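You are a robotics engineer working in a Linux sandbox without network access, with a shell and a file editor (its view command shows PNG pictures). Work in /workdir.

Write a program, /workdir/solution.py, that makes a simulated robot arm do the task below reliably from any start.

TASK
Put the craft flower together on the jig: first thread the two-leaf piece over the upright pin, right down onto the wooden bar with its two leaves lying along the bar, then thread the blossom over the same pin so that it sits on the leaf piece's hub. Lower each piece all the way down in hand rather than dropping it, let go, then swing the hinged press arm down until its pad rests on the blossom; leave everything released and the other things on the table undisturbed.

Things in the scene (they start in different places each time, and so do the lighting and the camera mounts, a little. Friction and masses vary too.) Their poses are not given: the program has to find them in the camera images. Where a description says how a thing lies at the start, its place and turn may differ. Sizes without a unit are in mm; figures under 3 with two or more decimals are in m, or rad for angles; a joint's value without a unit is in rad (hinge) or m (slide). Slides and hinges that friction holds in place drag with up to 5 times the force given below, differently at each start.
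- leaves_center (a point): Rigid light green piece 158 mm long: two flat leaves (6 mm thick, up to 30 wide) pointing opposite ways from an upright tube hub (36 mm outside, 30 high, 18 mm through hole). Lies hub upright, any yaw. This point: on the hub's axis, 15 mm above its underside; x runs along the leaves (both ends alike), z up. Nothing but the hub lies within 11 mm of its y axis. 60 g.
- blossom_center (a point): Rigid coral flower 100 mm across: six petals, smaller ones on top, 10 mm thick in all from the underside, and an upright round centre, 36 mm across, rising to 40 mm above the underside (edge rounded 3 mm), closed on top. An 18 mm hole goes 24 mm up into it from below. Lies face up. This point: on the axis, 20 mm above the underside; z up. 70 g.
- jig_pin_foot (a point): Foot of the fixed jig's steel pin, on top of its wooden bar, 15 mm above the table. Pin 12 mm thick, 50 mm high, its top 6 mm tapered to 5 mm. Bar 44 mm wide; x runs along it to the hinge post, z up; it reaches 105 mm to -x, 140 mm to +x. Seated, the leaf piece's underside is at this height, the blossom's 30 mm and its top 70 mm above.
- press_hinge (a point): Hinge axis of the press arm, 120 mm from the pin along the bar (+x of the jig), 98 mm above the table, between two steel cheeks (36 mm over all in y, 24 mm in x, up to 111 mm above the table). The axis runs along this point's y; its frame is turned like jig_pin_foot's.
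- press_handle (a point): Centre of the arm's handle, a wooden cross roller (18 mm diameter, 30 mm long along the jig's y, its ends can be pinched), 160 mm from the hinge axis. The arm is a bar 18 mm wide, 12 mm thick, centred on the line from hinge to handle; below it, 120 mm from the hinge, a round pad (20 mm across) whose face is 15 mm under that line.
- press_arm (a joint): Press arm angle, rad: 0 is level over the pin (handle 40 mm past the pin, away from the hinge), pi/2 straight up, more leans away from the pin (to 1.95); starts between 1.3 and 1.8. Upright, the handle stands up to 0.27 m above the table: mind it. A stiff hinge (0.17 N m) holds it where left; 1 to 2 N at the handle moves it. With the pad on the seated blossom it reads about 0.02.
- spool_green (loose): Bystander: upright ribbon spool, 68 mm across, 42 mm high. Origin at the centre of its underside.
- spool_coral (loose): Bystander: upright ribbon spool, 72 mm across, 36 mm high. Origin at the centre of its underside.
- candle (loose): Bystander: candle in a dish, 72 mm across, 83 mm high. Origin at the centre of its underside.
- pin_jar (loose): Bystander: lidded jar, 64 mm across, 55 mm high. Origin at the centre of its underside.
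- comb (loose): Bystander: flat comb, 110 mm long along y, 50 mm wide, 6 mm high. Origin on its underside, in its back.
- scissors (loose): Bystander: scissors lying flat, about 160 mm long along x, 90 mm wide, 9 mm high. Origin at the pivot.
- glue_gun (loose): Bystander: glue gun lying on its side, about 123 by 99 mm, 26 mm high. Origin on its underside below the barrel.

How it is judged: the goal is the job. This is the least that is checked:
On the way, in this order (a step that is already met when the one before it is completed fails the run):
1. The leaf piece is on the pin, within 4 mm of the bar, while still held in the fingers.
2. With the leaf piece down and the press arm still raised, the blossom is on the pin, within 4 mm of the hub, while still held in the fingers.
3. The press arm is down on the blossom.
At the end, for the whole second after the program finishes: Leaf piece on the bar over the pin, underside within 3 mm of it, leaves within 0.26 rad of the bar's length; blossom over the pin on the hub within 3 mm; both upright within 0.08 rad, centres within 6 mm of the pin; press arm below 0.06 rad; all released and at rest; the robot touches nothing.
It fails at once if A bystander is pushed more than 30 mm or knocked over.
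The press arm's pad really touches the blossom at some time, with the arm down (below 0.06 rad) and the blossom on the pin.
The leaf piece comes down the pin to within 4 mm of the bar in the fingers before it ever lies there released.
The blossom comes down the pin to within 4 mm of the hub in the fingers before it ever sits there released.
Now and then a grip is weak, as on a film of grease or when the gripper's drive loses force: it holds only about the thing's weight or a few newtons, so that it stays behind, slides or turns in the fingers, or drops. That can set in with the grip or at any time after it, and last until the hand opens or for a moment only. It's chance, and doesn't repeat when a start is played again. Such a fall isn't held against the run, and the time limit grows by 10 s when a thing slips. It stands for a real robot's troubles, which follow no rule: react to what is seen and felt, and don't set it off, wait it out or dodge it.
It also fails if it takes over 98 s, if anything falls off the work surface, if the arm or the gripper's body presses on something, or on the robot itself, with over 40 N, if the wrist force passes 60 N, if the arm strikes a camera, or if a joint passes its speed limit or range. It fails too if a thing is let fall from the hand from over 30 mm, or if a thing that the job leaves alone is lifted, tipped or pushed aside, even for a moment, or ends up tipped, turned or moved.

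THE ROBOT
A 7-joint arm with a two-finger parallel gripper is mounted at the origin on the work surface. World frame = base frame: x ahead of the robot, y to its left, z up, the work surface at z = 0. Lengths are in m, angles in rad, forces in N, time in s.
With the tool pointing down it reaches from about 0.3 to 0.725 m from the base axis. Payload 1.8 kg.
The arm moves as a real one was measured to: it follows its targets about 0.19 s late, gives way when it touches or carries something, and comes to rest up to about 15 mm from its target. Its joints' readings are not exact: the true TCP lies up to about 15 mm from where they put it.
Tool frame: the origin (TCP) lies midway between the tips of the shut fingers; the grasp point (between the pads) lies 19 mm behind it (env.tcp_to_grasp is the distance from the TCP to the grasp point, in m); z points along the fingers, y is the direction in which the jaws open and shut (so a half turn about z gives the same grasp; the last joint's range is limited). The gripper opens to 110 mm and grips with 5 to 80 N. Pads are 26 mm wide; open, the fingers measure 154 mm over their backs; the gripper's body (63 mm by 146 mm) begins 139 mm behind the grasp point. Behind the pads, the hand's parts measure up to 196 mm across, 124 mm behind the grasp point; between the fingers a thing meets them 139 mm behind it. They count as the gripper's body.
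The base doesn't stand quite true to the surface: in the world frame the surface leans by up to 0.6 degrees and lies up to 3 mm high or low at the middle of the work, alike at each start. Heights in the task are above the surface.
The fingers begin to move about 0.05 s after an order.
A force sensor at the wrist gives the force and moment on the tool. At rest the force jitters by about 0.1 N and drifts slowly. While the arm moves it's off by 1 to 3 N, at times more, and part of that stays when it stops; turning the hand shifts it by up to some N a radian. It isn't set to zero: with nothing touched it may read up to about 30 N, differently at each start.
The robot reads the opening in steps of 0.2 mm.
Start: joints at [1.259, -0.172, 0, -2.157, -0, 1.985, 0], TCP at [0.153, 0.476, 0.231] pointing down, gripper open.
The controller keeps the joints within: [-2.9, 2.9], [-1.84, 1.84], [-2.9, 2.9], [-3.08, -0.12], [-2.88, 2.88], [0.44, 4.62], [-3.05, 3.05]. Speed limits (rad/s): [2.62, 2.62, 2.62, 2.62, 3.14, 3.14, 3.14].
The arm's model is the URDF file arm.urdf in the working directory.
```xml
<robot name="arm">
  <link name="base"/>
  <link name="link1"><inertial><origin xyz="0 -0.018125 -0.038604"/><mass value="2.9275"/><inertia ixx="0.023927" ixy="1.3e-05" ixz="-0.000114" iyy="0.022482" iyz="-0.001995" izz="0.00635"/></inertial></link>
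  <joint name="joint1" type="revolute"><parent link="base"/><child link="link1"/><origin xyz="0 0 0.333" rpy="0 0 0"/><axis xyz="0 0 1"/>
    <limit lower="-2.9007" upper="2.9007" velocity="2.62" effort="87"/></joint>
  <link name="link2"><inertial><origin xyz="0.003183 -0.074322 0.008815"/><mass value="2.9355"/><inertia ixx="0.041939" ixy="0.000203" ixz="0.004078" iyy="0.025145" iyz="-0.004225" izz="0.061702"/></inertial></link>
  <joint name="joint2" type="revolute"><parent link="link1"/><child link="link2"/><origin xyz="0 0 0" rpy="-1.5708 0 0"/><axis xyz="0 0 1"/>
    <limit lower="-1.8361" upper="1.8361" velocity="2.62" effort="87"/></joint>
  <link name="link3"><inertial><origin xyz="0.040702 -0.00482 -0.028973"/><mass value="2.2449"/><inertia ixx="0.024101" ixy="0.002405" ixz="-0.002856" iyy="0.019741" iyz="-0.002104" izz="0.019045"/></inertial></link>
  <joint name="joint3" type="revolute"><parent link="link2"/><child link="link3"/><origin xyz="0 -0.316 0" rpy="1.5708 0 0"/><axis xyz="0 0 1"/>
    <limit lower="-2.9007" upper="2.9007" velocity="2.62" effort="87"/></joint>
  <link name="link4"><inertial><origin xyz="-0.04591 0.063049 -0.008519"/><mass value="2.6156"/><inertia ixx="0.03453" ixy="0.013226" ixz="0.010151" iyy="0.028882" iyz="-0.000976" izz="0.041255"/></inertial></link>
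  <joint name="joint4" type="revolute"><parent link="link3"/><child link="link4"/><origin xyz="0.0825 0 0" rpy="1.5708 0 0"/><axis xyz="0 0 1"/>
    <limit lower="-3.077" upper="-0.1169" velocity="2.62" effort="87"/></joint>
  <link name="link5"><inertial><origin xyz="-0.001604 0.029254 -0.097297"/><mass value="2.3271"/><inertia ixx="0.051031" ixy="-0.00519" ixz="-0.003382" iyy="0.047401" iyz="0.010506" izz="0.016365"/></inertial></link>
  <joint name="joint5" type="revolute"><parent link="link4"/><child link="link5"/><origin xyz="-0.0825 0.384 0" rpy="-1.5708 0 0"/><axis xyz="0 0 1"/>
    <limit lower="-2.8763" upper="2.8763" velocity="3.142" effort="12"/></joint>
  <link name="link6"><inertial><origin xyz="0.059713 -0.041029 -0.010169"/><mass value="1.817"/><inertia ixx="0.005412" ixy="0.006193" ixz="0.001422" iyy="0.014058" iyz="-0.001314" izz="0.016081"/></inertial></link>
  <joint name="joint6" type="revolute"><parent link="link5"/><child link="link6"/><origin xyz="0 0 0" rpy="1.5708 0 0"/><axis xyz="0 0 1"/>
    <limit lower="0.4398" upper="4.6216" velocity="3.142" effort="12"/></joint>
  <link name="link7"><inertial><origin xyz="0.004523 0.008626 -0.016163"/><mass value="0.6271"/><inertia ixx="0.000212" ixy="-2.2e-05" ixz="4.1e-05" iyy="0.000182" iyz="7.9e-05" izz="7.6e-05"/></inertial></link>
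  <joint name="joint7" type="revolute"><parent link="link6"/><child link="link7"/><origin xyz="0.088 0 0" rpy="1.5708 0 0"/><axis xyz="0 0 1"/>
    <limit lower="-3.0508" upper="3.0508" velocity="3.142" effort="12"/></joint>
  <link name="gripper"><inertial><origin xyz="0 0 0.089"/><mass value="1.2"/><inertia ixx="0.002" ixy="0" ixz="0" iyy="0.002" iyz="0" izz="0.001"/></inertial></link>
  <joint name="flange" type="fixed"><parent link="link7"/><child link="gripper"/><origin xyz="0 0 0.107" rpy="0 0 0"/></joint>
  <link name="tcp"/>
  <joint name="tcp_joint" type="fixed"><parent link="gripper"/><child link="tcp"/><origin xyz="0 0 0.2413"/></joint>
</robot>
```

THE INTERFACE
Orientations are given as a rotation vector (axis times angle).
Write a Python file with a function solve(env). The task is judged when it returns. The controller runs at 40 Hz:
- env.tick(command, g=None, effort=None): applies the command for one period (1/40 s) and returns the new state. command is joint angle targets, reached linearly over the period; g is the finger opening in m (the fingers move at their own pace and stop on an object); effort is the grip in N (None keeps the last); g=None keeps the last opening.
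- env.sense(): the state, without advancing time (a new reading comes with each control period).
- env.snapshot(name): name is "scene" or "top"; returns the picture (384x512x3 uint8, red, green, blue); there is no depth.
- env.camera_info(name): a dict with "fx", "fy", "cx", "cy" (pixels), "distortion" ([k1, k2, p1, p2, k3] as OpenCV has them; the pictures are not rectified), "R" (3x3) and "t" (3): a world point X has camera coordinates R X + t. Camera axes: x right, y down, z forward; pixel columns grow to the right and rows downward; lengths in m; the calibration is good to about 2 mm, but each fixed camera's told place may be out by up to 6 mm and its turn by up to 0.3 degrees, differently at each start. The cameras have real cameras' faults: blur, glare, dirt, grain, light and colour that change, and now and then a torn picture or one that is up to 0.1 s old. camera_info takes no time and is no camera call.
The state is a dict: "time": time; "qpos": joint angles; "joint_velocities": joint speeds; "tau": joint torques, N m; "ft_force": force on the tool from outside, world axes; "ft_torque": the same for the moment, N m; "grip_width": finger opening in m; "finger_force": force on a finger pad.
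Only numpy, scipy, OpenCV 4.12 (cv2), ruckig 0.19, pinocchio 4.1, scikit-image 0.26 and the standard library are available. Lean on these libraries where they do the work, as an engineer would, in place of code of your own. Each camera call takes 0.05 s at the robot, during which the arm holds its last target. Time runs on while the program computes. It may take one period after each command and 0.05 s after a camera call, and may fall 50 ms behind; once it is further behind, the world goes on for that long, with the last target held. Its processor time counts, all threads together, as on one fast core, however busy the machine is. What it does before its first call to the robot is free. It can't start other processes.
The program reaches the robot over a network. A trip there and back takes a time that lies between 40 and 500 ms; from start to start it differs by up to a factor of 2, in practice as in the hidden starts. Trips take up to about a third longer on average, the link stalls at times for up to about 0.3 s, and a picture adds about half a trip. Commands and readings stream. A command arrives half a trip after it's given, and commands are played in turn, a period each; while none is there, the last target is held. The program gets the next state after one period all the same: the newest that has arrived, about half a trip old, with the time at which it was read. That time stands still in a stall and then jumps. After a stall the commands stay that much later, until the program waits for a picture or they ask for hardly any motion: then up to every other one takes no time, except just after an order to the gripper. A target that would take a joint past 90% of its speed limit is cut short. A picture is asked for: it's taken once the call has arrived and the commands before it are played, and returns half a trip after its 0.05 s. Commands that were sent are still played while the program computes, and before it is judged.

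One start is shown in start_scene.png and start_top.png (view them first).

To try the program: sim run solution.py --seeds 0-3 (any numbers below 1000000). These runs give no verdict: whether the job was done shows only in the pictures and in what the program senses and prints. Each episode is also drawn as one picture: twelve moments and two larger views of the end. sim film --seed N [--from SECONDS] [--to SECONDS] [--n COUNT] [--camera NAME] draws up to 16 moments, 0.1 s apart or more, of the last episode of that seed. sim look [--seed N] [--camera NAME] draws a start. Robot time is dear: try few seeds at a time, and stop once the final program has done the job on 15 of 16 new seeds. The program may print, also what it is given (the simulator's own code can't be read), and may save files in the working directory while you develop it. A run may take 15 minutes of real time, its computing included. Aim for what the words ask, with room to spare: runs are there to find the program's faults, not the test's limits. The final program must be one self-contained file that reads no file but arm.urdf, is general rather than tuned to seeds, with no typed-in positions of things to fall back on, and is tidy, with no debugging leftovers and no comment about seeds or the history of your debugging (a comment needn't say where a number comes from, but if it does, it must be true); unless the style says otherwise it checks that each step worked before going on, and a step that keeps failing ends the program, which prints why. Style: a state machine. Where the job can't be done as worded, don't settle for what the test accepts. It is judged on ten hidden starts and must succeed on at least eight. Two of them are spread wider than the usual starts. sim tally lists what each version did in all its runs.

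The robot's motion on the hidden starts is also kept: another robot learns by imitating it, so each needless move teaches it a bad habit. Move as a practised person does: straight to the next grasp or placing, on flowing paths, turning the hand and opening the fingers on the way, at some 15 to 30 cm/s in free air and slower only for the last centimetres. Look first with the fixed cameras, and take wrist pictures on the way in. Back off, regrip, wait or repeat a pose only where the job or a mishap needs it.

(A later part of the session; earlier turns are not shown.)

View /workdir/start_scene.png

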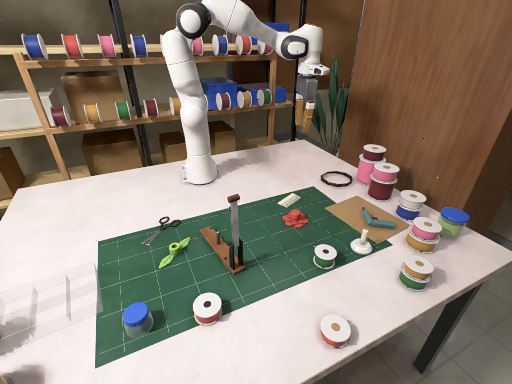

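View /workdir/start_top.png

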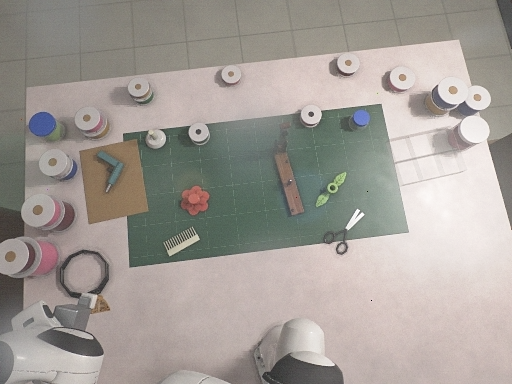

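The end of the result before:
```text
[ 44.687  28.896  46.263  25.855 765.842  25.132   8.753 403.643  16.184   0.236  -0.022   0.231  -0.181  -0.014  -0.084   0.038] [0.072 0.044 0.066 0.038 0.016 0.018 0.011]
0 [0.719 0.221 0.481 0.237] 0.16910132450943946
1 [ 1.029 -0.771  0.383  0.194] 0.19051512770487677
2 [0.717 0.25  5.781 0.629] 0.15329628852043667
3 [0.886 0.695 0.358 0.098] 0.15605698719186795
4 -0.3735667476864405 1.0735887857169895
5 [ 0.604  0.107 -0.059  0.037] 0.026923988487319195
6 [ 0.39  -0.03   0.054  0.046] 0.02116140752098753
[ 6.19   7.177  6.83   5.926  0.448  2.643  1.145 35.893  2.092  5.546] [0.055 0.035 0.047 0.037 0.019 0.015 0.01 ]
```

```bash
cd /workdir; cat > dev/a_head.py <<'E'
"""Assemble the craft flower: leaf piece and blossom over the jig's pin, then the press arm down.

Seeing:   simple solid models of the things and of the fingers are fitted to the pictures.
Knowing:  one least-squares estimate joins all sightings and touches, and with them the
          errors of both cameras and of the joint readings.
Moving:   smooth Cartesian paths, with the soft arm's lag and friction fed forward.
Deciding: a state machine (class Job) that checks each step and retries a few times.
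"""
import itertools
from collections import Counter, deque, namedtuple

import cv2
import numpy as np
import pinocchio as pin
from scipy import sparse
from scipy.interpolate import BSpline, CubicSpline
from scipy.ndimage import gaussian_filter1d
from scipy.optimize import least_squares

cv2.setNumThreads(1)

MM = 1e-3
DT = 1 / 40
UP = np.array([0.0, 0.0, 1.0])

# Sizes from the task; heights are above the table.
BAR_TOP = 15 * MM
PIN_TOP = 65 * MM
HUB_WIDTH = 36 * MM
HUB_HEIGHT = 30 * MM
HINGE = np.array([120.0, 0.0, 98.0]) * MM
HANDLE_RADIUS = 160 * MM
HANDLE_LENGTH = 30 * MM


def pose(position, yaw=0.0):
    return pin.SE3(pin.exp3(UP * yaw), np.array(position, float))


def yaw_of(frame):
    return np.arctan2(frame.rotation[1, 0], frame.rotation[0, 0])


def wrap(angle, period=2 * np.pi):
    return (angle + period / 2) % period - period / 2


def press_frame(angle):
    """The press arm in the jig's frame: origin on the hinge, the handle along -x."""
    return pin.SE3(pin.exp3(np.array([0.0, angle, 0.0])), HINGE)


def handle_point(jig, angle):
    return (jig * press_frame(angle)).act(np.array([-HANDLE_RADIUS, 0.0, 0.0]))


E
cat > dev/c_cam.py <<'E'
# ---------------------------------------------------------------- seeing

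class Camera:
    """A fixed camera with its calibration as told."""

    def __init__(self, name, info):
        self.name = name
        self.R, self.t = np.array(info["R"], float), np.array(info["t"], float)
        self.focal = np.array([info["fx"], info["fy"]])
        self.centre = np.array([info["cx"], info["cy"]])
        self.distortion = info["distortion"]
        self.place = -self.R.T @ self.t

    def project(self, points):
        local = points @ self.R.T + self.t
        x, y = local[..., 0] / local[..., 2], local[..., 1] / local[..., 2]
        k1, k2, p1, p2, k3 = self.distortion
        r2 = x * x + y * y
        gain = 1 + r2 * (k1 + r2 * (k2 + r2 * k3)) + 2 * (p1 * y + p2 * x)
        return np.stack([x * gain + p2 * r2, y * gain + p1 * r2], -1) * self.focal + self.centre


def colour_key(picture, name):
    """How much each pixel has the named thing's colour, whatever the brightness."""
    r, g, b = cv2.split(picture / (picture.mean(axis=2, keepdims=True) + 25))
    if name == "leaves":
        return np.clip(g - b - 2 * np.maximum(r - g, 0) - 0.5 * np.maximum(b - r, 0), 0, 0.6)
    if name == "blossom":
        return np.clip(r - g - 1.5 * abs(g - b), 0, 0.6)
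    return np.clip(r - g, -0.1, 0.25)


def search_table(camera, picture, name, model, turns):
    """Rough x, y, yaw and match score of a thing, from a plan view of all that is in reach."""
    step, half = 4 * MM, int(model.reach / (4 * MM)) + 6
    xs, ys = np.arange(0.1, 0.92, step), np.arange(-0.68, 0.68, step)
    grid = np.stack([*np.meshgrid(xs, ys), np.full((len(ys), len(xs)), 10 * MM)], -1)
    plan = cv2.remap(picture, camera.project(grid).astype(np.float32), None, cv2.INTER_LINEAR)
    key = colour_key(plan, name)
    best = (0.0, 0.0, 0.0, -np.inf)
    for yaw in turns:
        shape = np.zeros((2 * half + 1, 2 * half + 1), np.float32)
        corners = (model.points @ pose(UP, yaw).rotation.T)[:, :2] / step + half
        for face in itertools.compress(model.faces, model.normals[:, 2] > 0.9):
            cv2.fillPoly(shape, [np.int32(corners[face] * 16)], 1.0, shift=4)
        rim = cv2.dilate(shape, cv2.getStructuringElement(cv2.MORPH_ELLIPSE, (9, 9))) - shape
        contrast = cv2.matchTemplate(key, shape / shape.sum() - rim / rim.sum(), cv2.TM_CCORR)
        _, score, _, (i, j) = cv2.minMaxLoc(contrast)
        if score > best[3]:
            best = (xs[i + half], ys[j + half], yaw, score)
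    return np.array(best[:3]), best[3]


class Patch:
    """The part of a picture around some models, to be compared with drawings of them.

    A scene is a list of (model, pose). Colours and shading are taken from the picture itself,
    and so is the background, with its detail from `backdrop` if an earlier picture gives one.
    Pixels where the scene `hiding` stands in front are left out.
    """
    FINE = 4
    BLUR = 0.55
    COLOUR_AXES = np.float32([[0.2, 0.2, 0.2], [0.71, -0.71, 0.0], [0.41, 0.41, -0.82]]).T

    def __init__(self, camera, picture, scene, margin=7, backdrop=None, hiding=()):
        self.camera = camera
        pixels = np.vstack([camera.project(m.points @ f.rotation.T + f.translation) for m, f in scene])
        limit = np.array(picture.shape[1::-1])
        self.corner = np.clip(pixels.min(0).astype(int) - margin, 0, limit - 8)
        end = np.clip(pixels.max(0).astype(int) + margin + 2, self.corner + 8, limit)
        self.window = np.s_[self.corner[1]:end[1], self.corner[0]:end[0]]
        self.picture = picture[self.window]
        self.size = self.picture.shape[:2]
        self.backdrop = np.ones_like(self.picture) if backdrop is None else backdrop[self.window] + 10
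        self.visible = np.ones(self.size, np.float32)
        if hiding:
            self.visible = np.float32(self.cover(hiding) < 0.08)

    def _faces(self, scene):
        """Sparse matrix of each face's share of each pixel; face 0 is the background."""
        height, width = self.size
        fine, queue, first = self.FINE, [], 1
        for model, frame in scene:
            pixels = self.camera.project(model.points @ frame.rotation.T + frame.translation)
            pixels = np.int32(((pixels - self.corner + 0.5) * fine - 0.5) * 16 + 0.5)
            eye = frame.actInv(self.camera.place)
            distance = np.linalg.norm(((model.centres - eye) @ frame.rotation.T)[:, :2], axis=1)
            for i in np.flatnonzero(model.normals @ eye > model.offsets).tolist():
                queue.append((model.layers[i], -distance[i], first + i, pixels[model.faces[i]]))
            first += len(model.faces)
        labels = np.zeros((height * fine, width * fine), np.int32)
        for _, _, label, polygon in sorted(queue):
            cv2.fillConvexPoly(labels, polygon, label, 8, 4)
        labels = labels.reshape(height, fine, width, fine).swapaxes(1, 2).ravel()
        shares = np.full(labels.size, fine ** -2.0, np.float32)
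        rows = np.arange(0, labels.size + 1, fine * fine, dtype=np.int32)
        return sparse.csr_matrix((shares, labels, rows), (height * width, first))

    def _paint(self, faces, values):
        layers = (faces @ values).reshape(*self.size, -1)
        return cv2.GaussianBlur(layers, (5, 5), self.BLUR).reshape(faces.shape[0], -1)

    def cover(self, scene, material=None):
        """Share of each pixel that shows the scene, or one material of it."""
        chosen = [material in (None, m) for model, _ in scene for m in model.materials]
        return self._paint(self._faces(scene), np.float32([0] + chosen)).reshape(self.size)

    def _explain(self, scene):
        """Face colours (with opacity), background and residual for a scene."""
        materials = np.concatenate([model.materials for model, _ in scene])
        normals = np.vstack([model.normals @ frame.rotation.T for model, frame in scene])
        shading = np.c_[np.ones(len(normals)), 0.5 * normals]
        basis = np.hstack([shading * (materials == m)[:, None] for m in np.unique(materials)])
        basis = np.float32(np.pad(np.c_[basis, shading[:, 0]], ((1, 0), (0, 0))))
        drawn = self._paint(self._faces(scene), basis)
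        design, opacity = drawn[:, :-1], drawn[:, -1:]
        covered = cv2.dilate(np.float32(opacity.reshape(self.size) > 0.15), np.ones((3, 3)))
        free = ((1 - covered) * self.visible + 1e-6)[..., None]
        near, behind = (cv2.GaussianBlur(p * free, (13, 13), 1.8) for p in (self.picture, self.backdrop))
        background = (self.backdrop * near / behind).reshape(-1, 3) @ self.COLOUR_AXES
        wanted = self.picture.reshape(-1, 3) @ self.COLOUR_AXES - (1 - opacity) * background
        weighted = design.T * self.visible.ravel()
        colours = np.linalg.solve(weighted @ design + 0.02 * np.eye(len(weighted)), weighted @ wanted)
        paints = np.float32(np.c_[basis[:, :-1] @ colours, basis[:, -1]])
        return paints, background, wanted - design @ colours

    def misfit(self, scene):
        squares = (self._explain(scene)[2] ** 2).sum(1)
        return np.log1p(squares / 15 ** 2) @ self.visible.ravel()

    def best_shift(self, scene, material, name, reach):
        """Whole-pixel shift that best lays a material of the scene on its colour, and the contrast."""
        shape = self.cover(scene, material)
        rim = cv2.dilate(shape, np.ones((5, 5))) * (1 - self.cover(scene))
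        key = np.pad(colour_key(self.picture, name) * self.visible, reach)
        visible = np.pad(self.visible, reach)
        inside, around = (cv2.matchTemplate(key, part, cv2.TM_CCORR)
                          / (cv2.matchTemplate(visible, part, cv2.TM_CCORR) + 5) for part in (shape, rim))
        _, contrast, _, shift = cv2.minMaxLoc(inside - around)
        return np.array(shift) - reach, contrast

    def fit(self, scene_of, start, steps, rounds=10):
        """Robust Gauss-Newton fit of scene_of(values); returns the values and their covariance."""
        values, steps = np.array(start, float), np.array(steps)
        for _ in range(rounds):
            paints, background, residual = self._explain(scene_of(values))
            slopes = []
            for step in np.diag(steps):
                ahead, back = (self._paint(self._faces(scene_of(values + s)), paints) for s in (step, -step))
                change = (ahead - back) / 2
                slopes.append(change[:, :3] - change[:, 3:] * background)
            slopes = np.stack(slopes, -1)
            squares = (residual ** 2).sum(1)
            edge = (slopes ** 2).sum((1, 2)) * self.visible.ravel() + 1e-9
            noise = np.average(np.sqrt(squares), weights=np.sqrt(edge)) ** 2 + 1
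            weights = np.repeat(self.visible.ravel() / (noise + squares / 2), 3)
            slopes = slopes.reshape(-1, len(steps))
            covariance = np.linalg.inv((slopes.T * weights) @ slopes + 0.05 * np.eye(len(steps)))
            update = np.clip(1.4 * covariance @ (slopes.T * weights) @ residual.ravel(), -3, 3)
            values += update * steps
            if abs(update).max() < 0.08:
                break
        return values, covariance * np.outer(steps, steps)


E
cat > dev/b_models.py <<'E'
# ---------------------------------------------------------------- solid models

Prism = namedtuple("Prism", "base top material layer")


def prism(outline, low, high, material, layer, axes="xyz"):
    """A convex outline (mm) in the first two axes, drawn out along the third."""
    order = [axes.index(a) for a in "xyz"]
    base, top = (np.c_[outline, np.full(len(outline), h)][:, order] * MM for h in (low, high))
    return Prism(base, top, material, layer)


def oval(x, y, along, across=None, turn=0.0, corners=12):
    angles = (np.arange(corners) + 0.5) * 2 * np.pi / corners
    outline = 1.02 * np.c_[along * np.cos(angles), (across or along) * np.sin(angles)] + (x, y)
    return outline @ pin.exp3(UP * turn)[:2, :2].T


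def oblong(x0, x1, y0, y1):
    return np.array([(x0, y0), (x1, y0), (x1, y1), (x0, y1)], float)


class Model:
    """A rigid set of prisms as flat faces. They are painted by layer, then from far to near."""

    def __init__(self, prisms):
        self.points = np.vstack([np.vstack([p.base, p.top]) for p in prisms])
        self.reach = np.linalg.norm(self.points[:, :2], axis=1).max()
        rows, first = [], 0
        for part in prisms:
            n = len(part.base)
            ring = first + np.arange(n)
            centre = self.points[first:first + 2 * n].mean(0)
            for face in [ring, ring + n, *np.c_[ring, np.roll(ring, 1), np.roll(ring, 1) + n, ring + n]]:
                corners = self.points[face]
                normal = np.cross(corners, np.roll(corners, 1, 0)).sum(0)
                normal *= np.sign(normal @ (corners[0] - centre)) / np.linalg.norm(normal)
                rows.append((face, part.material, part.layer, normal, normal @ corners[0], centre))
            first += 2 * n
        self.faces, self.materials, self.layers, *planes = zip(*rows)
        self.normals, self.offsets, self.centres = map(np.array, planes)


def leaves_model(w=(5,12,15,13,8),h=6):
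    edge = np.array([(20, w[0]), (32, w[1]), (44, w[2]), (56, w[3]), (68, w[4]), (79, 1)])
    leaf = np.vstack([edge, edge[::-1] * (1, -1)])
    return Model([prism(leaf, 0, h, "leaves", 1), prism(-leaf, 0, h, "leaves", 1),
                  prism(oval(0, 0, 18), 0, 30, "leaves", 3), prism(oval(0, 0, 9), 29.9, 30, "hole", 3)])


def blossom_model(p=(33,17,15,5,22,14,11,10)):
    turns = np.arange(6) * np.pi / 3
    return Model([prism(oval(p[0], 0, p[1], p[2], t, 10), 0, p[3], "blossom", 1) for t in turns]
                 + [prism(oval(p[4], 0, p[5], p[6], t + np.pi / 6, 8), p[3], p[7], "blossom", 2) for t in turns]
                 + [prism(oval(0, 0, 18), 10, 39, "blossom", 3)])


def jig_model(p=(-90,12,70,-12)):
    return Model([prism(oblong(-105, 140, -22, 22), 0, 15, "wood", -1),
                  prism(oval(p[0], p[1], 4, corners=6), 15, 16, "screw", 0),
                  prism(oval(p[2], p[3], 4, corners=6), 15, 16, "screw", 0),
                  prism(oval(0, 0, 6, corners=8), 15, 62, "pin", 0)])


def post_model(t=12):
    return Model([prism(oblong(108, 132, t * s, 18 * s), 15, 111, "cheek", 3) for s in (-1, 1)])


def press_model(t=10):
    return Model([prism(oval(-120, 0, 10, corners=8), -15, -6, "pad", 2),
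                  prism(oblong(-155, t, -9, 9), -6, 6, "arm", 3),
                  prism(oval(-160, 0, 9, corners=8), -15, 15, "handle", 4, "xzy")])


def finger_model(side,p=(3,19,33,40,112,13,0)):
    """One finger in the tool frame, the jaws shut."""
    outline = np.array([(0, p[6]), (p[0], p[6]), (p[1], -35), (p[2], -70), (p[3], -p[4]), (0, -p[4])]) * (side, 1)
    return Model([prism(outline, -p[5], p[5], "finger", 3, "yzx")])


JIG, POST, PRESS = jig_model(), post_model(), press_model()
FINGERS = {side: finger_model(side) for side in (-1, 1)}
LEAVES, BLOSSOM = leaves_model(), blossom_model()


def press_scene(jig, angle):
    return [(POST, jig), (PRESS, jig * press_frame(angle))]


def finger_scene(tool, opening):
    return [(model, tool * pose([0, side * opening / 2, 0])) for side, model in FINGERS.items()]


E
cat dev/a_head.py dev/b_models.py dev/c_cam.py > dev/vis.py
cat > dev/t1.py <<'E'
import os; os.environ['OMP_NUM_THREADS']=os.environ['OPENBLAS_NUM_THREADS']='1'
import sys,pickle,time; sys.path.insert(0,'dev')
from vis import *
np.set_printoptions(precision=1,suppress=True,linewidth=190)
def show(P,sc,z=5,S=(300,300)):
    pa,bg,r=P._explain(sc); pred=P.picture-(r@np.linalg.inv(P.COLOUR_AXES)).reshape(P.picture.shape)
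    pred=pred*(.4+.6*P.visible[...,None]); z=min(S[0]/P.size[0],S[1]/P.size[1]); o=[]
    for im in (P.picture,pred):
        c=np.zeros((*S,3),np.uint8); a=cv2.resize(np.clip(im,0,255).astype(np.uint8)[...,::-1],None,fx=z,fy=z,interpolation=cv2.INTER_CUBIC)[:S[0],:S[1]]; c[:a.shape[0],:a.shape[1]]=a; o.append(c)
    return np.hstack(o)
flat=lambda v:pose([v[0],v[1],0],v[2])
if __name__=='__main__':
  out={};rows=[]
  for s in range(24):
    d=pickle.load(open(f'data/g_s{s}.pkl','rb')); C={n:Camera(n,d[n]) for n in ('top','scene')}
    A={n:[np.float32(i) for m,i,t in d['im'] if m==n] for n in C}; I={n:A[n][0] for n in C}
    tear={n:max(abs(np.array(cv2.phaseCorrelate(A[n][0][y:y+48,:,1].copy(),A[n][1][y:y+48,:,1].copy())[0])).max() for y in range(0,384,48)) for n in C}
    t0=time.process_time(); msg=''; row={n:[] for n in C}
    for name,m,turns in (('jig',JIG,np.arange(-1.5,1.5,.08)),('leaves',LEAVES,np.arange(0,np.pi,.13)),('blossom',BLOSSOM,np.arange(6)*np.pi/18)):
        v,sc=search_table(C['top'],I['top'],name,m,turns); st=[.0015,.0015,.03]; f=lambda v:[(m,flat(v))]
        if name=='jig':
            f=lambda v:[(JIG,flat(v))]+press_scene(flat(v),v[3]); an=np.arange(1.2,1.96,.06)
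            P=Patch(C['top'],I['top'],f([*v,1.2])+f([*v,1.95])); v=np.r_[v,an[np.argmin([P.misfit(f([*v,a])) for a in an])]]; st=[.0015,.0015,.015,.015]
        for n in C:
            P=Patch(C[n],I[n],f(v),9); v2,cov=P.fit(f,v,st,15); out[s,name,n]=v2
            if n=='scene': msg+=' | %s %.2f %s d%s'%(name[0],sc,np.round(v*1e3).astype(int),np.round((v2-v)*1e3).astype(int))
            v=v2; row[n].append(show(P,f(v)))
    print(s,'%.2fs'%(time.process_time()-t0),msg,'tear %.1f %.1f'%tuple(tear.values()))
    if s in (3,8,19): rows+=[np.hstack(row[n]) for n in C]
  cv2.imwrite('dev/z.png',np.vstack(rows)); pickle.dump(out,open('data/fit0.pkl','wb'))
E
python3 dev/t1.py
```

View /workdir/dev/z.png

```text
0 0.58s  | j 0.22 [ 453   64 -342 1362] d[-16   4   3 -33] | l 0.22 [ 489 -247 2706] d[-18   0   2] | b 0.43 [572 295 895] d[-16   6   1] tear 0.0 0.0
1 0.55s  | j 0.27 [ 577   67  313 1662] d[  8 -12   7 -44] | l 0.23 [ 599 -305 1460] d[  6 -10 -11] | b 0.41 [554 219 899] d[  7 -11  40] tear 0.0 0.0
2 0.40s  | j 0.28 [ 568  -23 -287 1108] d[-10   3   1 263] | l 0.20 [ 487 -192 2665] d[-8  3 -2] | b 0.40 [493 325 354] d[-9  2 -1] tear 0.1 0.0
3 0.39s  | j 0.27 [ 462 -120   57 1253] d[  0   3  10 209] | l 0.20 [ 576 -292 1083] d[-3  5 -8] | b 0.39 [462 352 450] d[  3   1 -13] tear 0.0 0.0
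4 0.41s  | j 0.27 [ 452  -65 -295 1508] d[-6  1 11 64] | l 0.20 [ 474 -250  735] d[-4  0 12] | b 0.44 [446 279 158] d[-6  5  9] tear 0.0 0.0
5 0.34s  | j 0.24 [ 460  -78 -154 1196] d[ -2  -3  11 355] | l 0.20 [ 390  337 1614] d[ 1 -3 -9] | b 0.46 [ 581 -284  939] d[-2 -2  9] tear 0.0 0.1
6 0.41s  | j 0.29 [ 439   45  -81 1199] d[ -1   3   4 322] | l 0.20 [ 650  276 1350] d[ 3  3 -6] | b 0.42 [ 412 -288  802] d[ -2   3 -13] tear 0.2 0.0
7 0.32s  | j 0.27 [ 510  129 -184 1529] d[-4  6 -3  0] | l 0.20 [ 460 -360   55] d[-10   4  -1] | b 0.40 [553 230 477] d[ -2   7 -54] tear 0.0 0.0
8 0.46s  | j 0.28 [ 489  115  203 1296] d[  9  -2  13 131] | l 0.23 [ 442  397 1255] d[16 -5 -6] | b 0.44 [ 468 -360  -92] d[3 4 5] tear 0.0 0.0
9 0.44s  | j 0.28 [ 436   81  191 1229] d[-10   1  12 153] | l 0.11 [513 364 -48] d[-12   2  16] | b 0.34 [ 436 -379  201] d[-14   1 -20] tear 0.1 0.0
10 0.32s  | j 0.28 [ 555  -65 -249 1210] d[ -2   5   2 203] | l 0.21 [ 588 -197  168] d[0 5 4] | b 0.43 [432 261 221] d[ 2  5 -4] tear 0.0 0.0
11 0.35s  | j 0.20 [ 455   96 -326 1332] d[  3  -2  -5 142] | l 0.15 [ 363  261 1074] d[ 5 -4  0] | b 0.24 [ 573 -338  925] d[-2 -2  6] tear 0.1 0.0
12 0.38s  | j 0.29 [ 438  -21 -227 1164] d[  4  -3   0 211] | l 0.21 [ 463 -243 1439] d[ 6 -3 -4] | b 0.42 [603 336 758] d[ 6 -8 11] tear 0.0 0.0
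13 0.46s  | j 0.26 [ 594  104 -161 1522] d[ -7  -2   3 -36] | l 0.19 [ 596 -270 3116] d[-11   0   2] | b 0.33 [477 249 414] d[ -6  -3 -26] tear 0.1 0.0
14 0.35s  | j 0.25 [ 447  -91  256 1672] d[  2  -2   6 -53] | l 0.23 [ 602  365 1869] d[ 0 -1 -1] | b 0.35 [ 551 -343  680] d[ -5  -1 -12] tear 0.0 0.1
15 0.33s  | j 0.27 [ 530    2 -312 1723] d[  0  -1 -11  -3] | l 0.19 [ 512  255 2022] d[ 4 -3 -7] | b 0.35 [ 412 -229   49] d[-1 -2 -8] tear 0.0 0.0
16 0.46s  | j 0.28 [ 534   22 -105 1114] d[ 9  7  4 63] | l 0.20 [ 567 -171 2071] d[  8  10 -10] | b 0.43 [630 229 908] d[7 8 8] tear 0.1 0.0
17 0.41s  | j 0.27 [ 531 -124  -93 1177] d[  9  -8   6 296] | l 0.21 [ 513  292 1261] d[12 -8 -8] | b 0.43 [ 415 -378  161] d[ 5 -7 -6] tear 0.0 0.0
18 0.47s  | j 0.27 [ 540   77 -289 1191] d[  6  -1  -2 243] | l 0.19 [ 478  361 1168] d[10 -3 -4] | b 0.35 [ 398 -401  883] d[  2   1 -17] tear 0.0 0.0
19 0.40s  | j 0.28 [ 500  -52 -304 1144] d[-13  -4   4 231] | l 0.21 [584 306 838] d[ -7  -2 -10] | b 0.41 [ 583 -260  233] d[-14  -5   3] tear 0.0 0.0
20 0.30s  | j 0.26 [ 529 -107   16 1425] d[  0   2   4 -31] | l 0.27 [514 194 163] d[5 2 7] | b 0.45 [ 439 -328   29] d[-3  5  9] tear 0.1 0.0
21 0.32s  | j 0.28 [ 549   -5 -291 1432] d[-14  -4   2 117] | l 0.19 [ 567  292 1965] d[-11  -3  -7] | b 0.45 [ 489 -180  909] d[-14  -4  -7] tear 0.0 0.0
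22 0.33s  | j 0.28 [ 541   16  103 1520] d[ -6   5   8 -33] | l 0.19 [548 223 454] d[-2  5 -3] | b 0.46 [ 503 -301   82] d[ -8   7 -15] tear 0.0 0.0
23 0.31s  | j 0.25 [ 571   78 -271 1520] d[-3  8  3 -4] | l 0.19 [ 521 -264 3137] d[-4  8  1] | b 0.41 [437 313 663] d[-2  7 -2] tear 0.0 0.0
```

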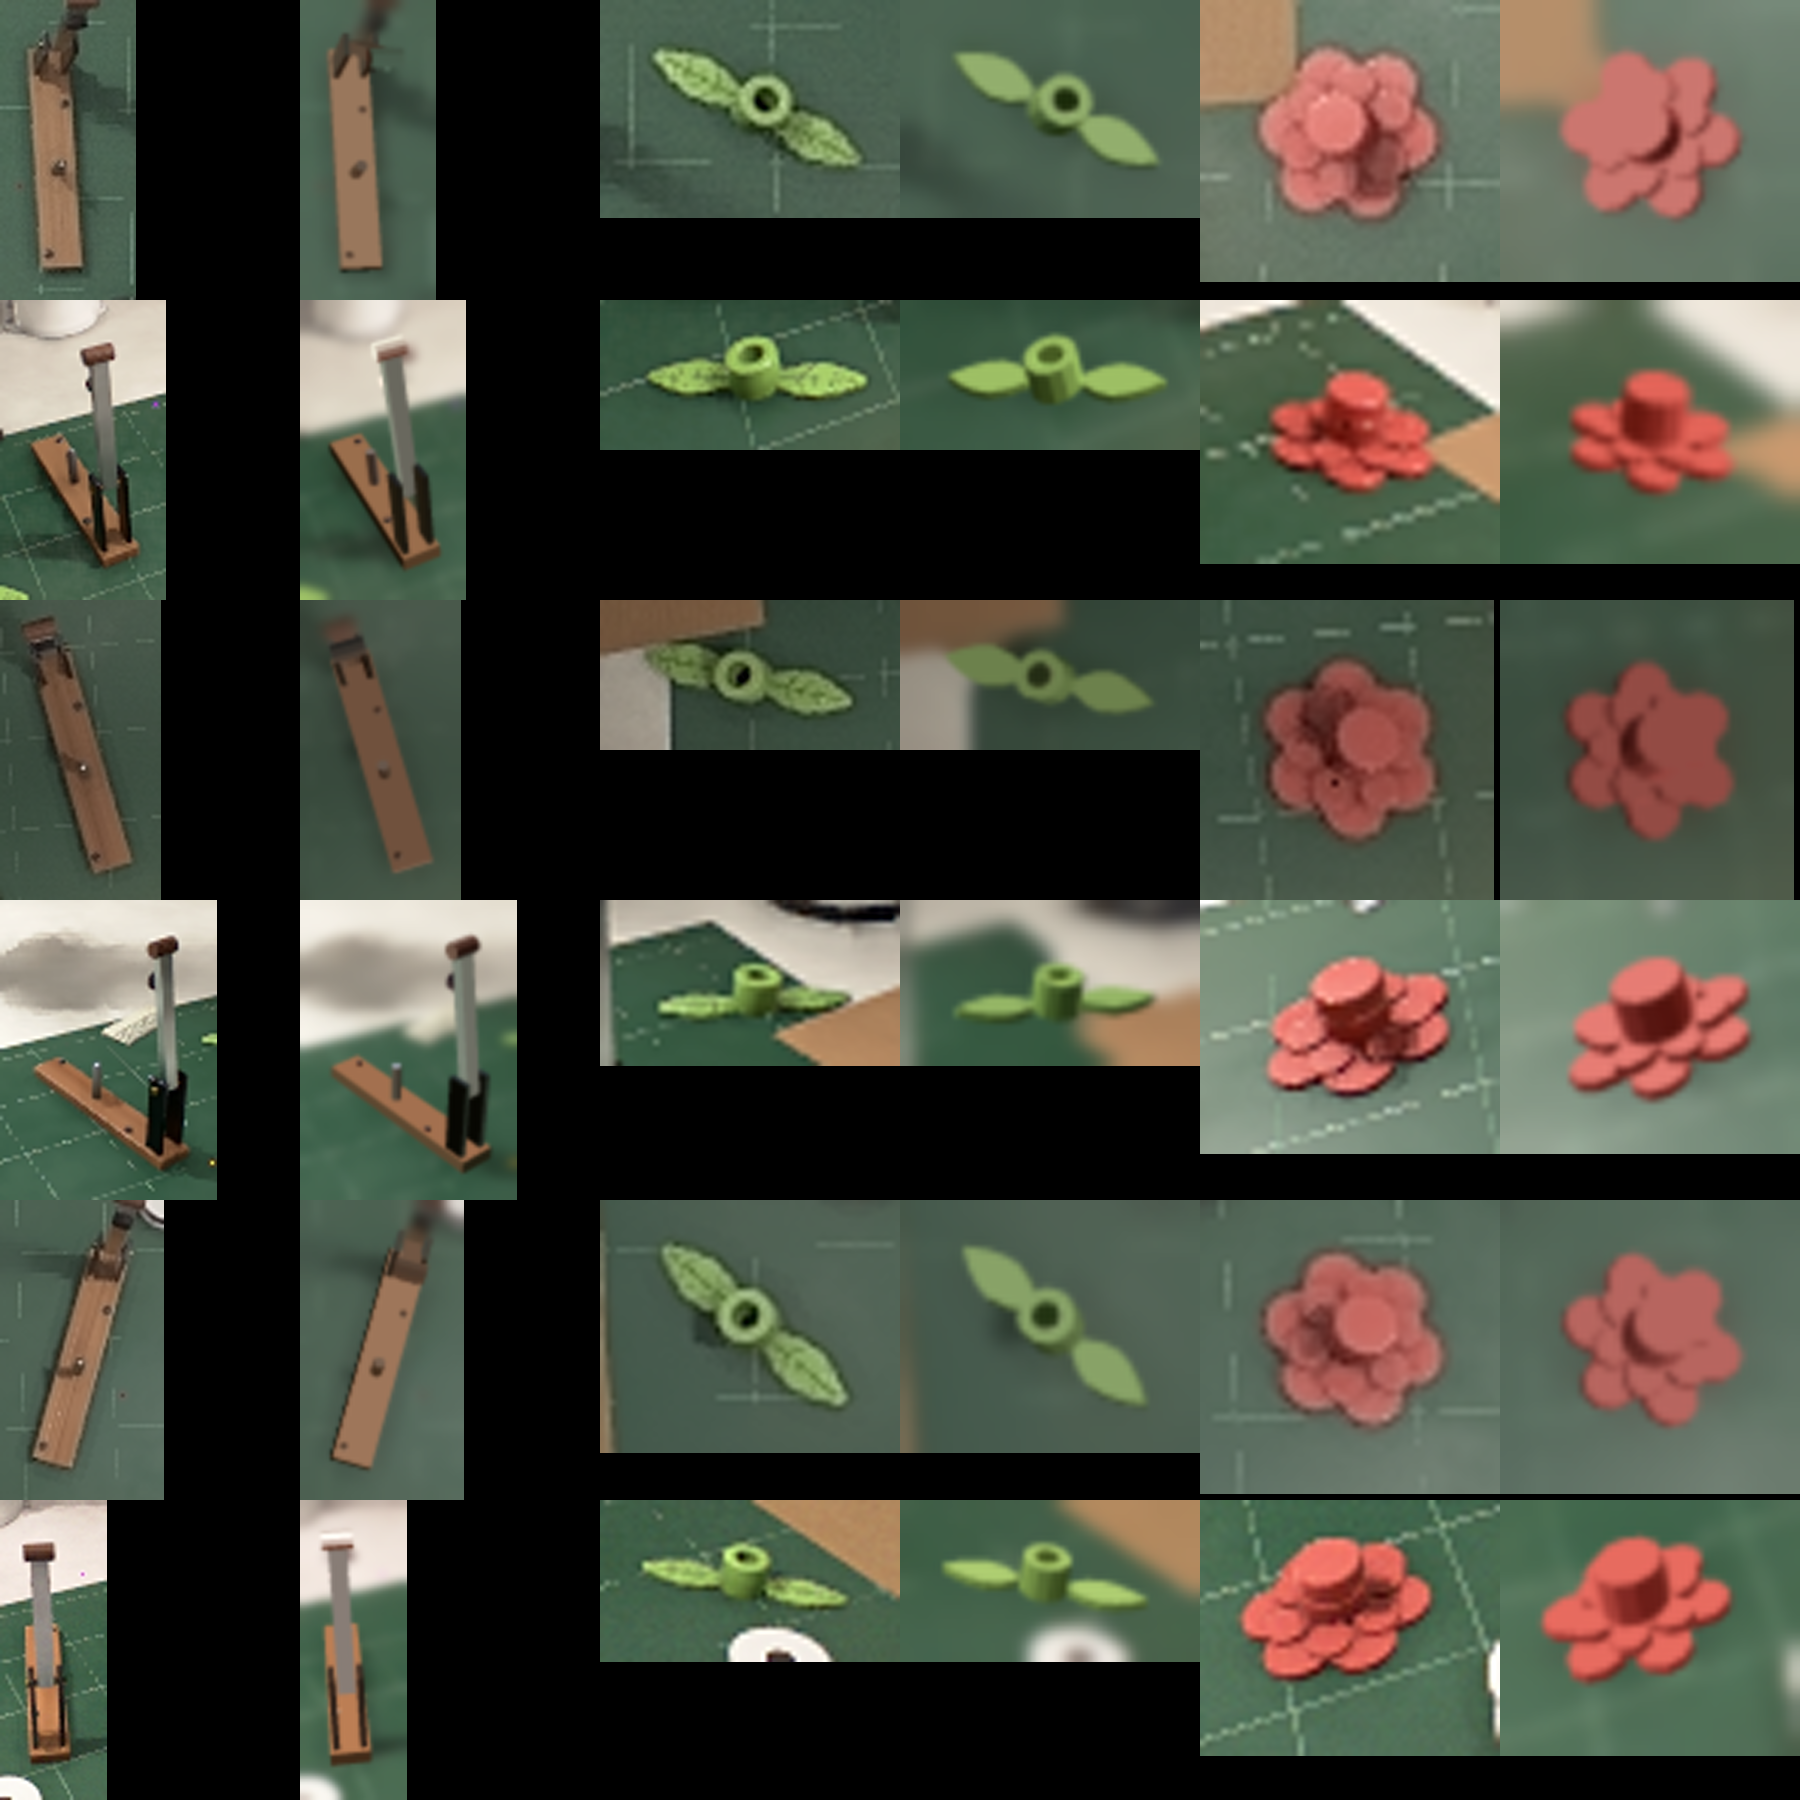

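```bash
cd /workdir; cat > dev/t2.py <<'E'
from t1 import *
import vis
out=pickle.load(open('data/fit0.pkl','rb'))
pre=lambda i:cv2.GaussianBlur(np.float32(i),(3,3),.5)
Patch.BLUR=.6
DS=[]
for s in range(24):
    d=pickle.load(open(f'data/g_s{s}.pkl','rb')); C={n:Camera(n,d[n]) for n in ('top','scene')}
    I={n:[pre(i) for m,i,t in d['im'] if m==n][0] for n in C}
    f=lambda v:[(JIG,flat(v))]+press_scene(flat(v),v[3]); an=np.arange(1.15,1.96,.04); K={};Mf={}
    for n in C:
        v=out[s,'jig',n][:3]; key=colour_key(I[n],'wood'); dog=cv2.GaussianBlur(key,(0,0),1.5)-cv2.GaussianBlur(key,(0,0),5)
        px=C[n].project(np.array([handle_point(flat(v),a) for a in an])); K[n]=cv2.remap(dog,np.float32(px)[None],None,1)[0]
        P=Patch(C[n],I[n],f([*v,1.15])+f([*v,1.95])); Mf[n]=np.array([P.misfit(f([*v,a])) for a in an])
    a=an[np.argmax(K['top']+K['scene'])]
    for n in C:
        v=np.r_[out[s,'jig',n][:3],a]; out[s,'jig',n]=Patch(C[n],I[n],f(v)).fit(f,v,[.0015,.0015,.015,.015])[0]
        DS.append((s,n,C[n],I[n]))
    print(s,['%.2f'%x for x in (an[K['top'].argmax()],an[K['scene'].argmax()],a,an[Mf['top'].argmin()],an[Mf['scene'].argmin()],an[(Mf['top']+Mf['scene']).argmin()],out[s,'jig','top'][3],out[s,'jig','scene'][3])])
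pickle.dump(out,open('data/fit1.pkl','wb'))
def tune(name,p,mk,sc,items,steps):
    p=np.array(p,float)
    for st in (2,1,1,.5):
        cost=lambda p:(lambda m:sum(P.misfit(sc(m,v,x)) for P,v,x in items))(mk(p)); c=cost(p)
        for i in range(len(p)):
            for sg in (1,-1):
                for _ in range(4):
                    q=p.copy(); q[i]+=sg*st
                    with np.errstate(all='ignore'): c2=cost(q)
                    if c2<c: p,c=q,c2
                    else: break
        m=mk(p); items=[(P,P.fit(lambda v:sc(m,v,x),v,steps,5)[0],x) for P,v,x in items]
        print(name,p,c,flush=True)
    for b in (.45,.55,.65,.75): Patch.BLUR=b; print(b,cost(p),end='; ')
    Patch.BLUR=.6; print(); return p,items
if sys.argv[1]=='a':
  for name,p,mk in (('leaves',(5,12,15,13,8,6),lambda p:leaves_model(p[:5],p[5])),('blossom',(33,17,15,5,22,14,11,10),blossom_model)):
    sc=lambda m,v,x:[(m,flat(v))]
    tune(name,p,mk,sc,[(Patch(c,i,sc(mk(p),out[s,name,n],0)),out[s,name,n],0) for s,n,c,i in DS],[.0015,.0015,.03])
elif sys.argv[1]=='b':
    mk=lambda p:(jig_model(p[:4]),post_model(p[4]),press_model(p[5])); p=(-90,12,74,-12,12,4)
    sc=lambda m,v,x:[(m[0],flat(v)),(m[1],flat(v)),(m[2],flat(v)*press_frame(v[3]))]
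    tune('jig',p,mk,sc,[(Patch(c,i,sc(mk(p),out[s,'jig',n],0)),out[s,'jig',n],0) for s,n,c,i in DS],[.0015,.0015,.015,.015])
else:
    from probe import fk
    mk=lambda p:{s:finger_model(s,p) for s in (-1,1)}; p=(3,19,33,40,112,13,0); items=[]
    def sc(m,v,x):
        T,w,c=x; T=pose(c.R[:2].T@v)*T; return [(m[s],T*pose([0,s*w/2,0])) for s in m]
    for s in (3,4):
        d=pickle.load(open(f'data/p_s{s}.pkl','rb')); c=Camera('scene',d['scene']); ims=[x for x in d['im'] if x[0]=='scene']
        for _,im,st in ims[1:]:
            a,R=fk(st['qpos']); x=(pin.SE3(R,a),st['grip_width'],c); m=mk(p); P=Patch(c,pre(im),sc(m,np.zeros(2),x),backdrop=pre(ims[0][1]),hiding=[(Model([prism(oblong(-32,32,-98,98),-200,-112,'x',0)]),x[0])])
            items.append((P,P.fit(lambda v:sc(m,v,x),[0,0],[.0015]*2)[0],x))
    p,items=tune('f',p,mk,sc,items,[.0015]*2); print(np.array([v for _,v,_ in items]).T*1e3)
    o=[show(P,sc(mk(p),v,x)) for P,v,x in items]; o.append(o[0]*0); cv2.imwrite('dev/z.png',np.vstack([np.hstack(o[i:i+3]) for i in range(0,15,3)]))
E
for k in a b c; do python3 dev/t2.py $k > dev/t2$k.log 2>&1 & done; wait; cat dev/t2a.log; tail -n +25 dev/t2b.log dev/t2c.log
```

View /workdir/dev/z.png

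```text
0 ['1.35', '1.27', '1.35', '1.35', '1.31', '1.35', '1.36', '1.37']
1 ['1.67', '1.67', '1.67', '1.67', '1.67', '1.67', '1.67', '1.66']
2 ['1.63', '1.63', '1.63', '1.15', '1.63', '1.63', '1.62', '1.62']
3 ['1.59', '1.55', '1.59', '1.63', '1.59', '1.59', '1.61', '1.58']
4 ['1.67', '1.67', '1.67', '1.51', '1.63', '1.63', '1.65', '1.68']
5 ['1.71', '1.71', '1.71', '1.19', '1.75', '1.75', '1.74', '1.73']
6 ['1.75', '1.71', '1.71', '1.15', '1.71', '1.71', '1.73', '1.74']
7 ['1.51', '1.51', '1.51', '1.55', '1.51', '1.51', '1.53', '1.53']
8 ['1.43', '1.43', '1.43', '1.31', '1.43', '1.43', '1.43', '1.43']
9 ['1.67', '1.67', '1.67', '1.23', '1.63', '1.63', '1.68', '1.66']
10 ['1.63', '1.63', '1.63', '1.19', '1.63', '1.63', '1.65', '1.63']
11 ['1.47', '1.43', '1.47', '1.47', '1.47', '1.47', '1.47', '1.47']
12 ['1.43', '1.43', '1.43', '1.15', '1.43', '1.43', '1.45', '1.44']
13 ['1.51', '1.51', '1.51', '1.51', '1.47', '1.51', '1.52', '1.49']
14 ['1.67', '1.63', '1.63', '1.67', '1.63', '1.63', '1.67', '1.62']
15 ['1.71', '1.71', '1.71', '1.71', '1.71', '1.71', '1.73', '1.72']
16 ['1.63', '1.59', '1.63', '1.15', '1.63', '1.63', '1.62', '1.62']
17 ['1.75', '1.71', '1.75', '1.75', '1.75', '1.75', '1.75', '1.73']
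18 ['1.71', '1.71', '1.71', '1.15', '1.71', '1.71', '1.70', '1.71']
19 ['1.59', '1.59', '1.59', '1.15', '1.55', '1.59', '1.58', '1.58']
20 ['1.39', '1.35', '1.39', '1.39', '1.39', '1.39', '1.39', '1.39']
21 ['1.43', '1.35', '1.43', '1.43', '1.39', '1.43', '1.43', '1.41']
22 ['1.47', '1.47', '1.47', '1.51', '1.47', '1.47', '1.49', '1.48']
23 ['1.51', '1.51', '1.51', '1.55', '1.51', '1.51', '1.52', '1.52']
leaves [ 9. 12. 15. 13.  8.  6.] 11827.862972442299
leaves [ 8. 13. 15. 13.  8.  6.] 11738.195574754198
leaves [ 8. 13. 15. 13.  8.  6.] 11729.282557732206
leaves [ 8.  13.  15.5 13.   8.5  6. ] 11695.061800847505
0.45 11643.8781287488; 0.55 11547.993381470325; 0.65 11850.655601492615; 0.75 12262.179427986182; 
blossom [33. 17. 17.  5. 26. 14. 11. 10.] 18411.11116042311
blossom [33. 17. 17.  5. 26. 14. 11.  9.] 18216.114516682064
blossom [33. 17. 17.  5. 26. 14. 11.  9.] 18202.973168528533
blossom [33.  17.  17.   5.  26.  14.  11.5  9. ] 18184.761118166683
0.45 20051.63111640375; 0.55 18597.077515035213; 0.65 17859.621029263428; 0.75 17445.05072478027; 
==> dev/t2b.log <==
jig [-90.  16.  76. -14.  12.   2.] 35379.71306445342
jig [-89.  15.  76. -15.  12.   2.] 35329.694543380516
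jig [-90.  15.  76. -15.  12.   2.] 35320.94846050126
jig [-89.   14.5  75.5 -14.5  12.    2. ] 35319.76974306176
0.45 37342.04520524376; 0.55 35695.39422491333; 0.65 35028.599299367204; 0.75 34790.97878394381; 

==> dev/t2c.log <==
f [  3.  19.  33.  40. 112.  13.   0.] 1889.3137115658217
f [  2.  19.  33.  39. 113.  13.   1.] 1873.9215811527986
f [  2.  19.  33.  40. 112.  13.   1.] 1874.6027090833852
f [  1.5  19.5  32.5  40.  112.5  12.5   1.5] 1823.9997182805357
0.45 1935.4477498445008; 0.55 1826.5416405735023; 0.65 1807.0014693842606; 0.75 1838.7084508500566; 
[[ -2.    0.9   1.6   0.8  -0.3   9.3   9.2  -2.8  -0.9   0.2  -0.5  -0.4   7.    6.7]
 [ -2.4  -2.7  -1.   -2.2  -0.    0.1   0.3 -10.5  -9.9  -8.1 -10.5 -10.4  -6.1  -6.1]]
```

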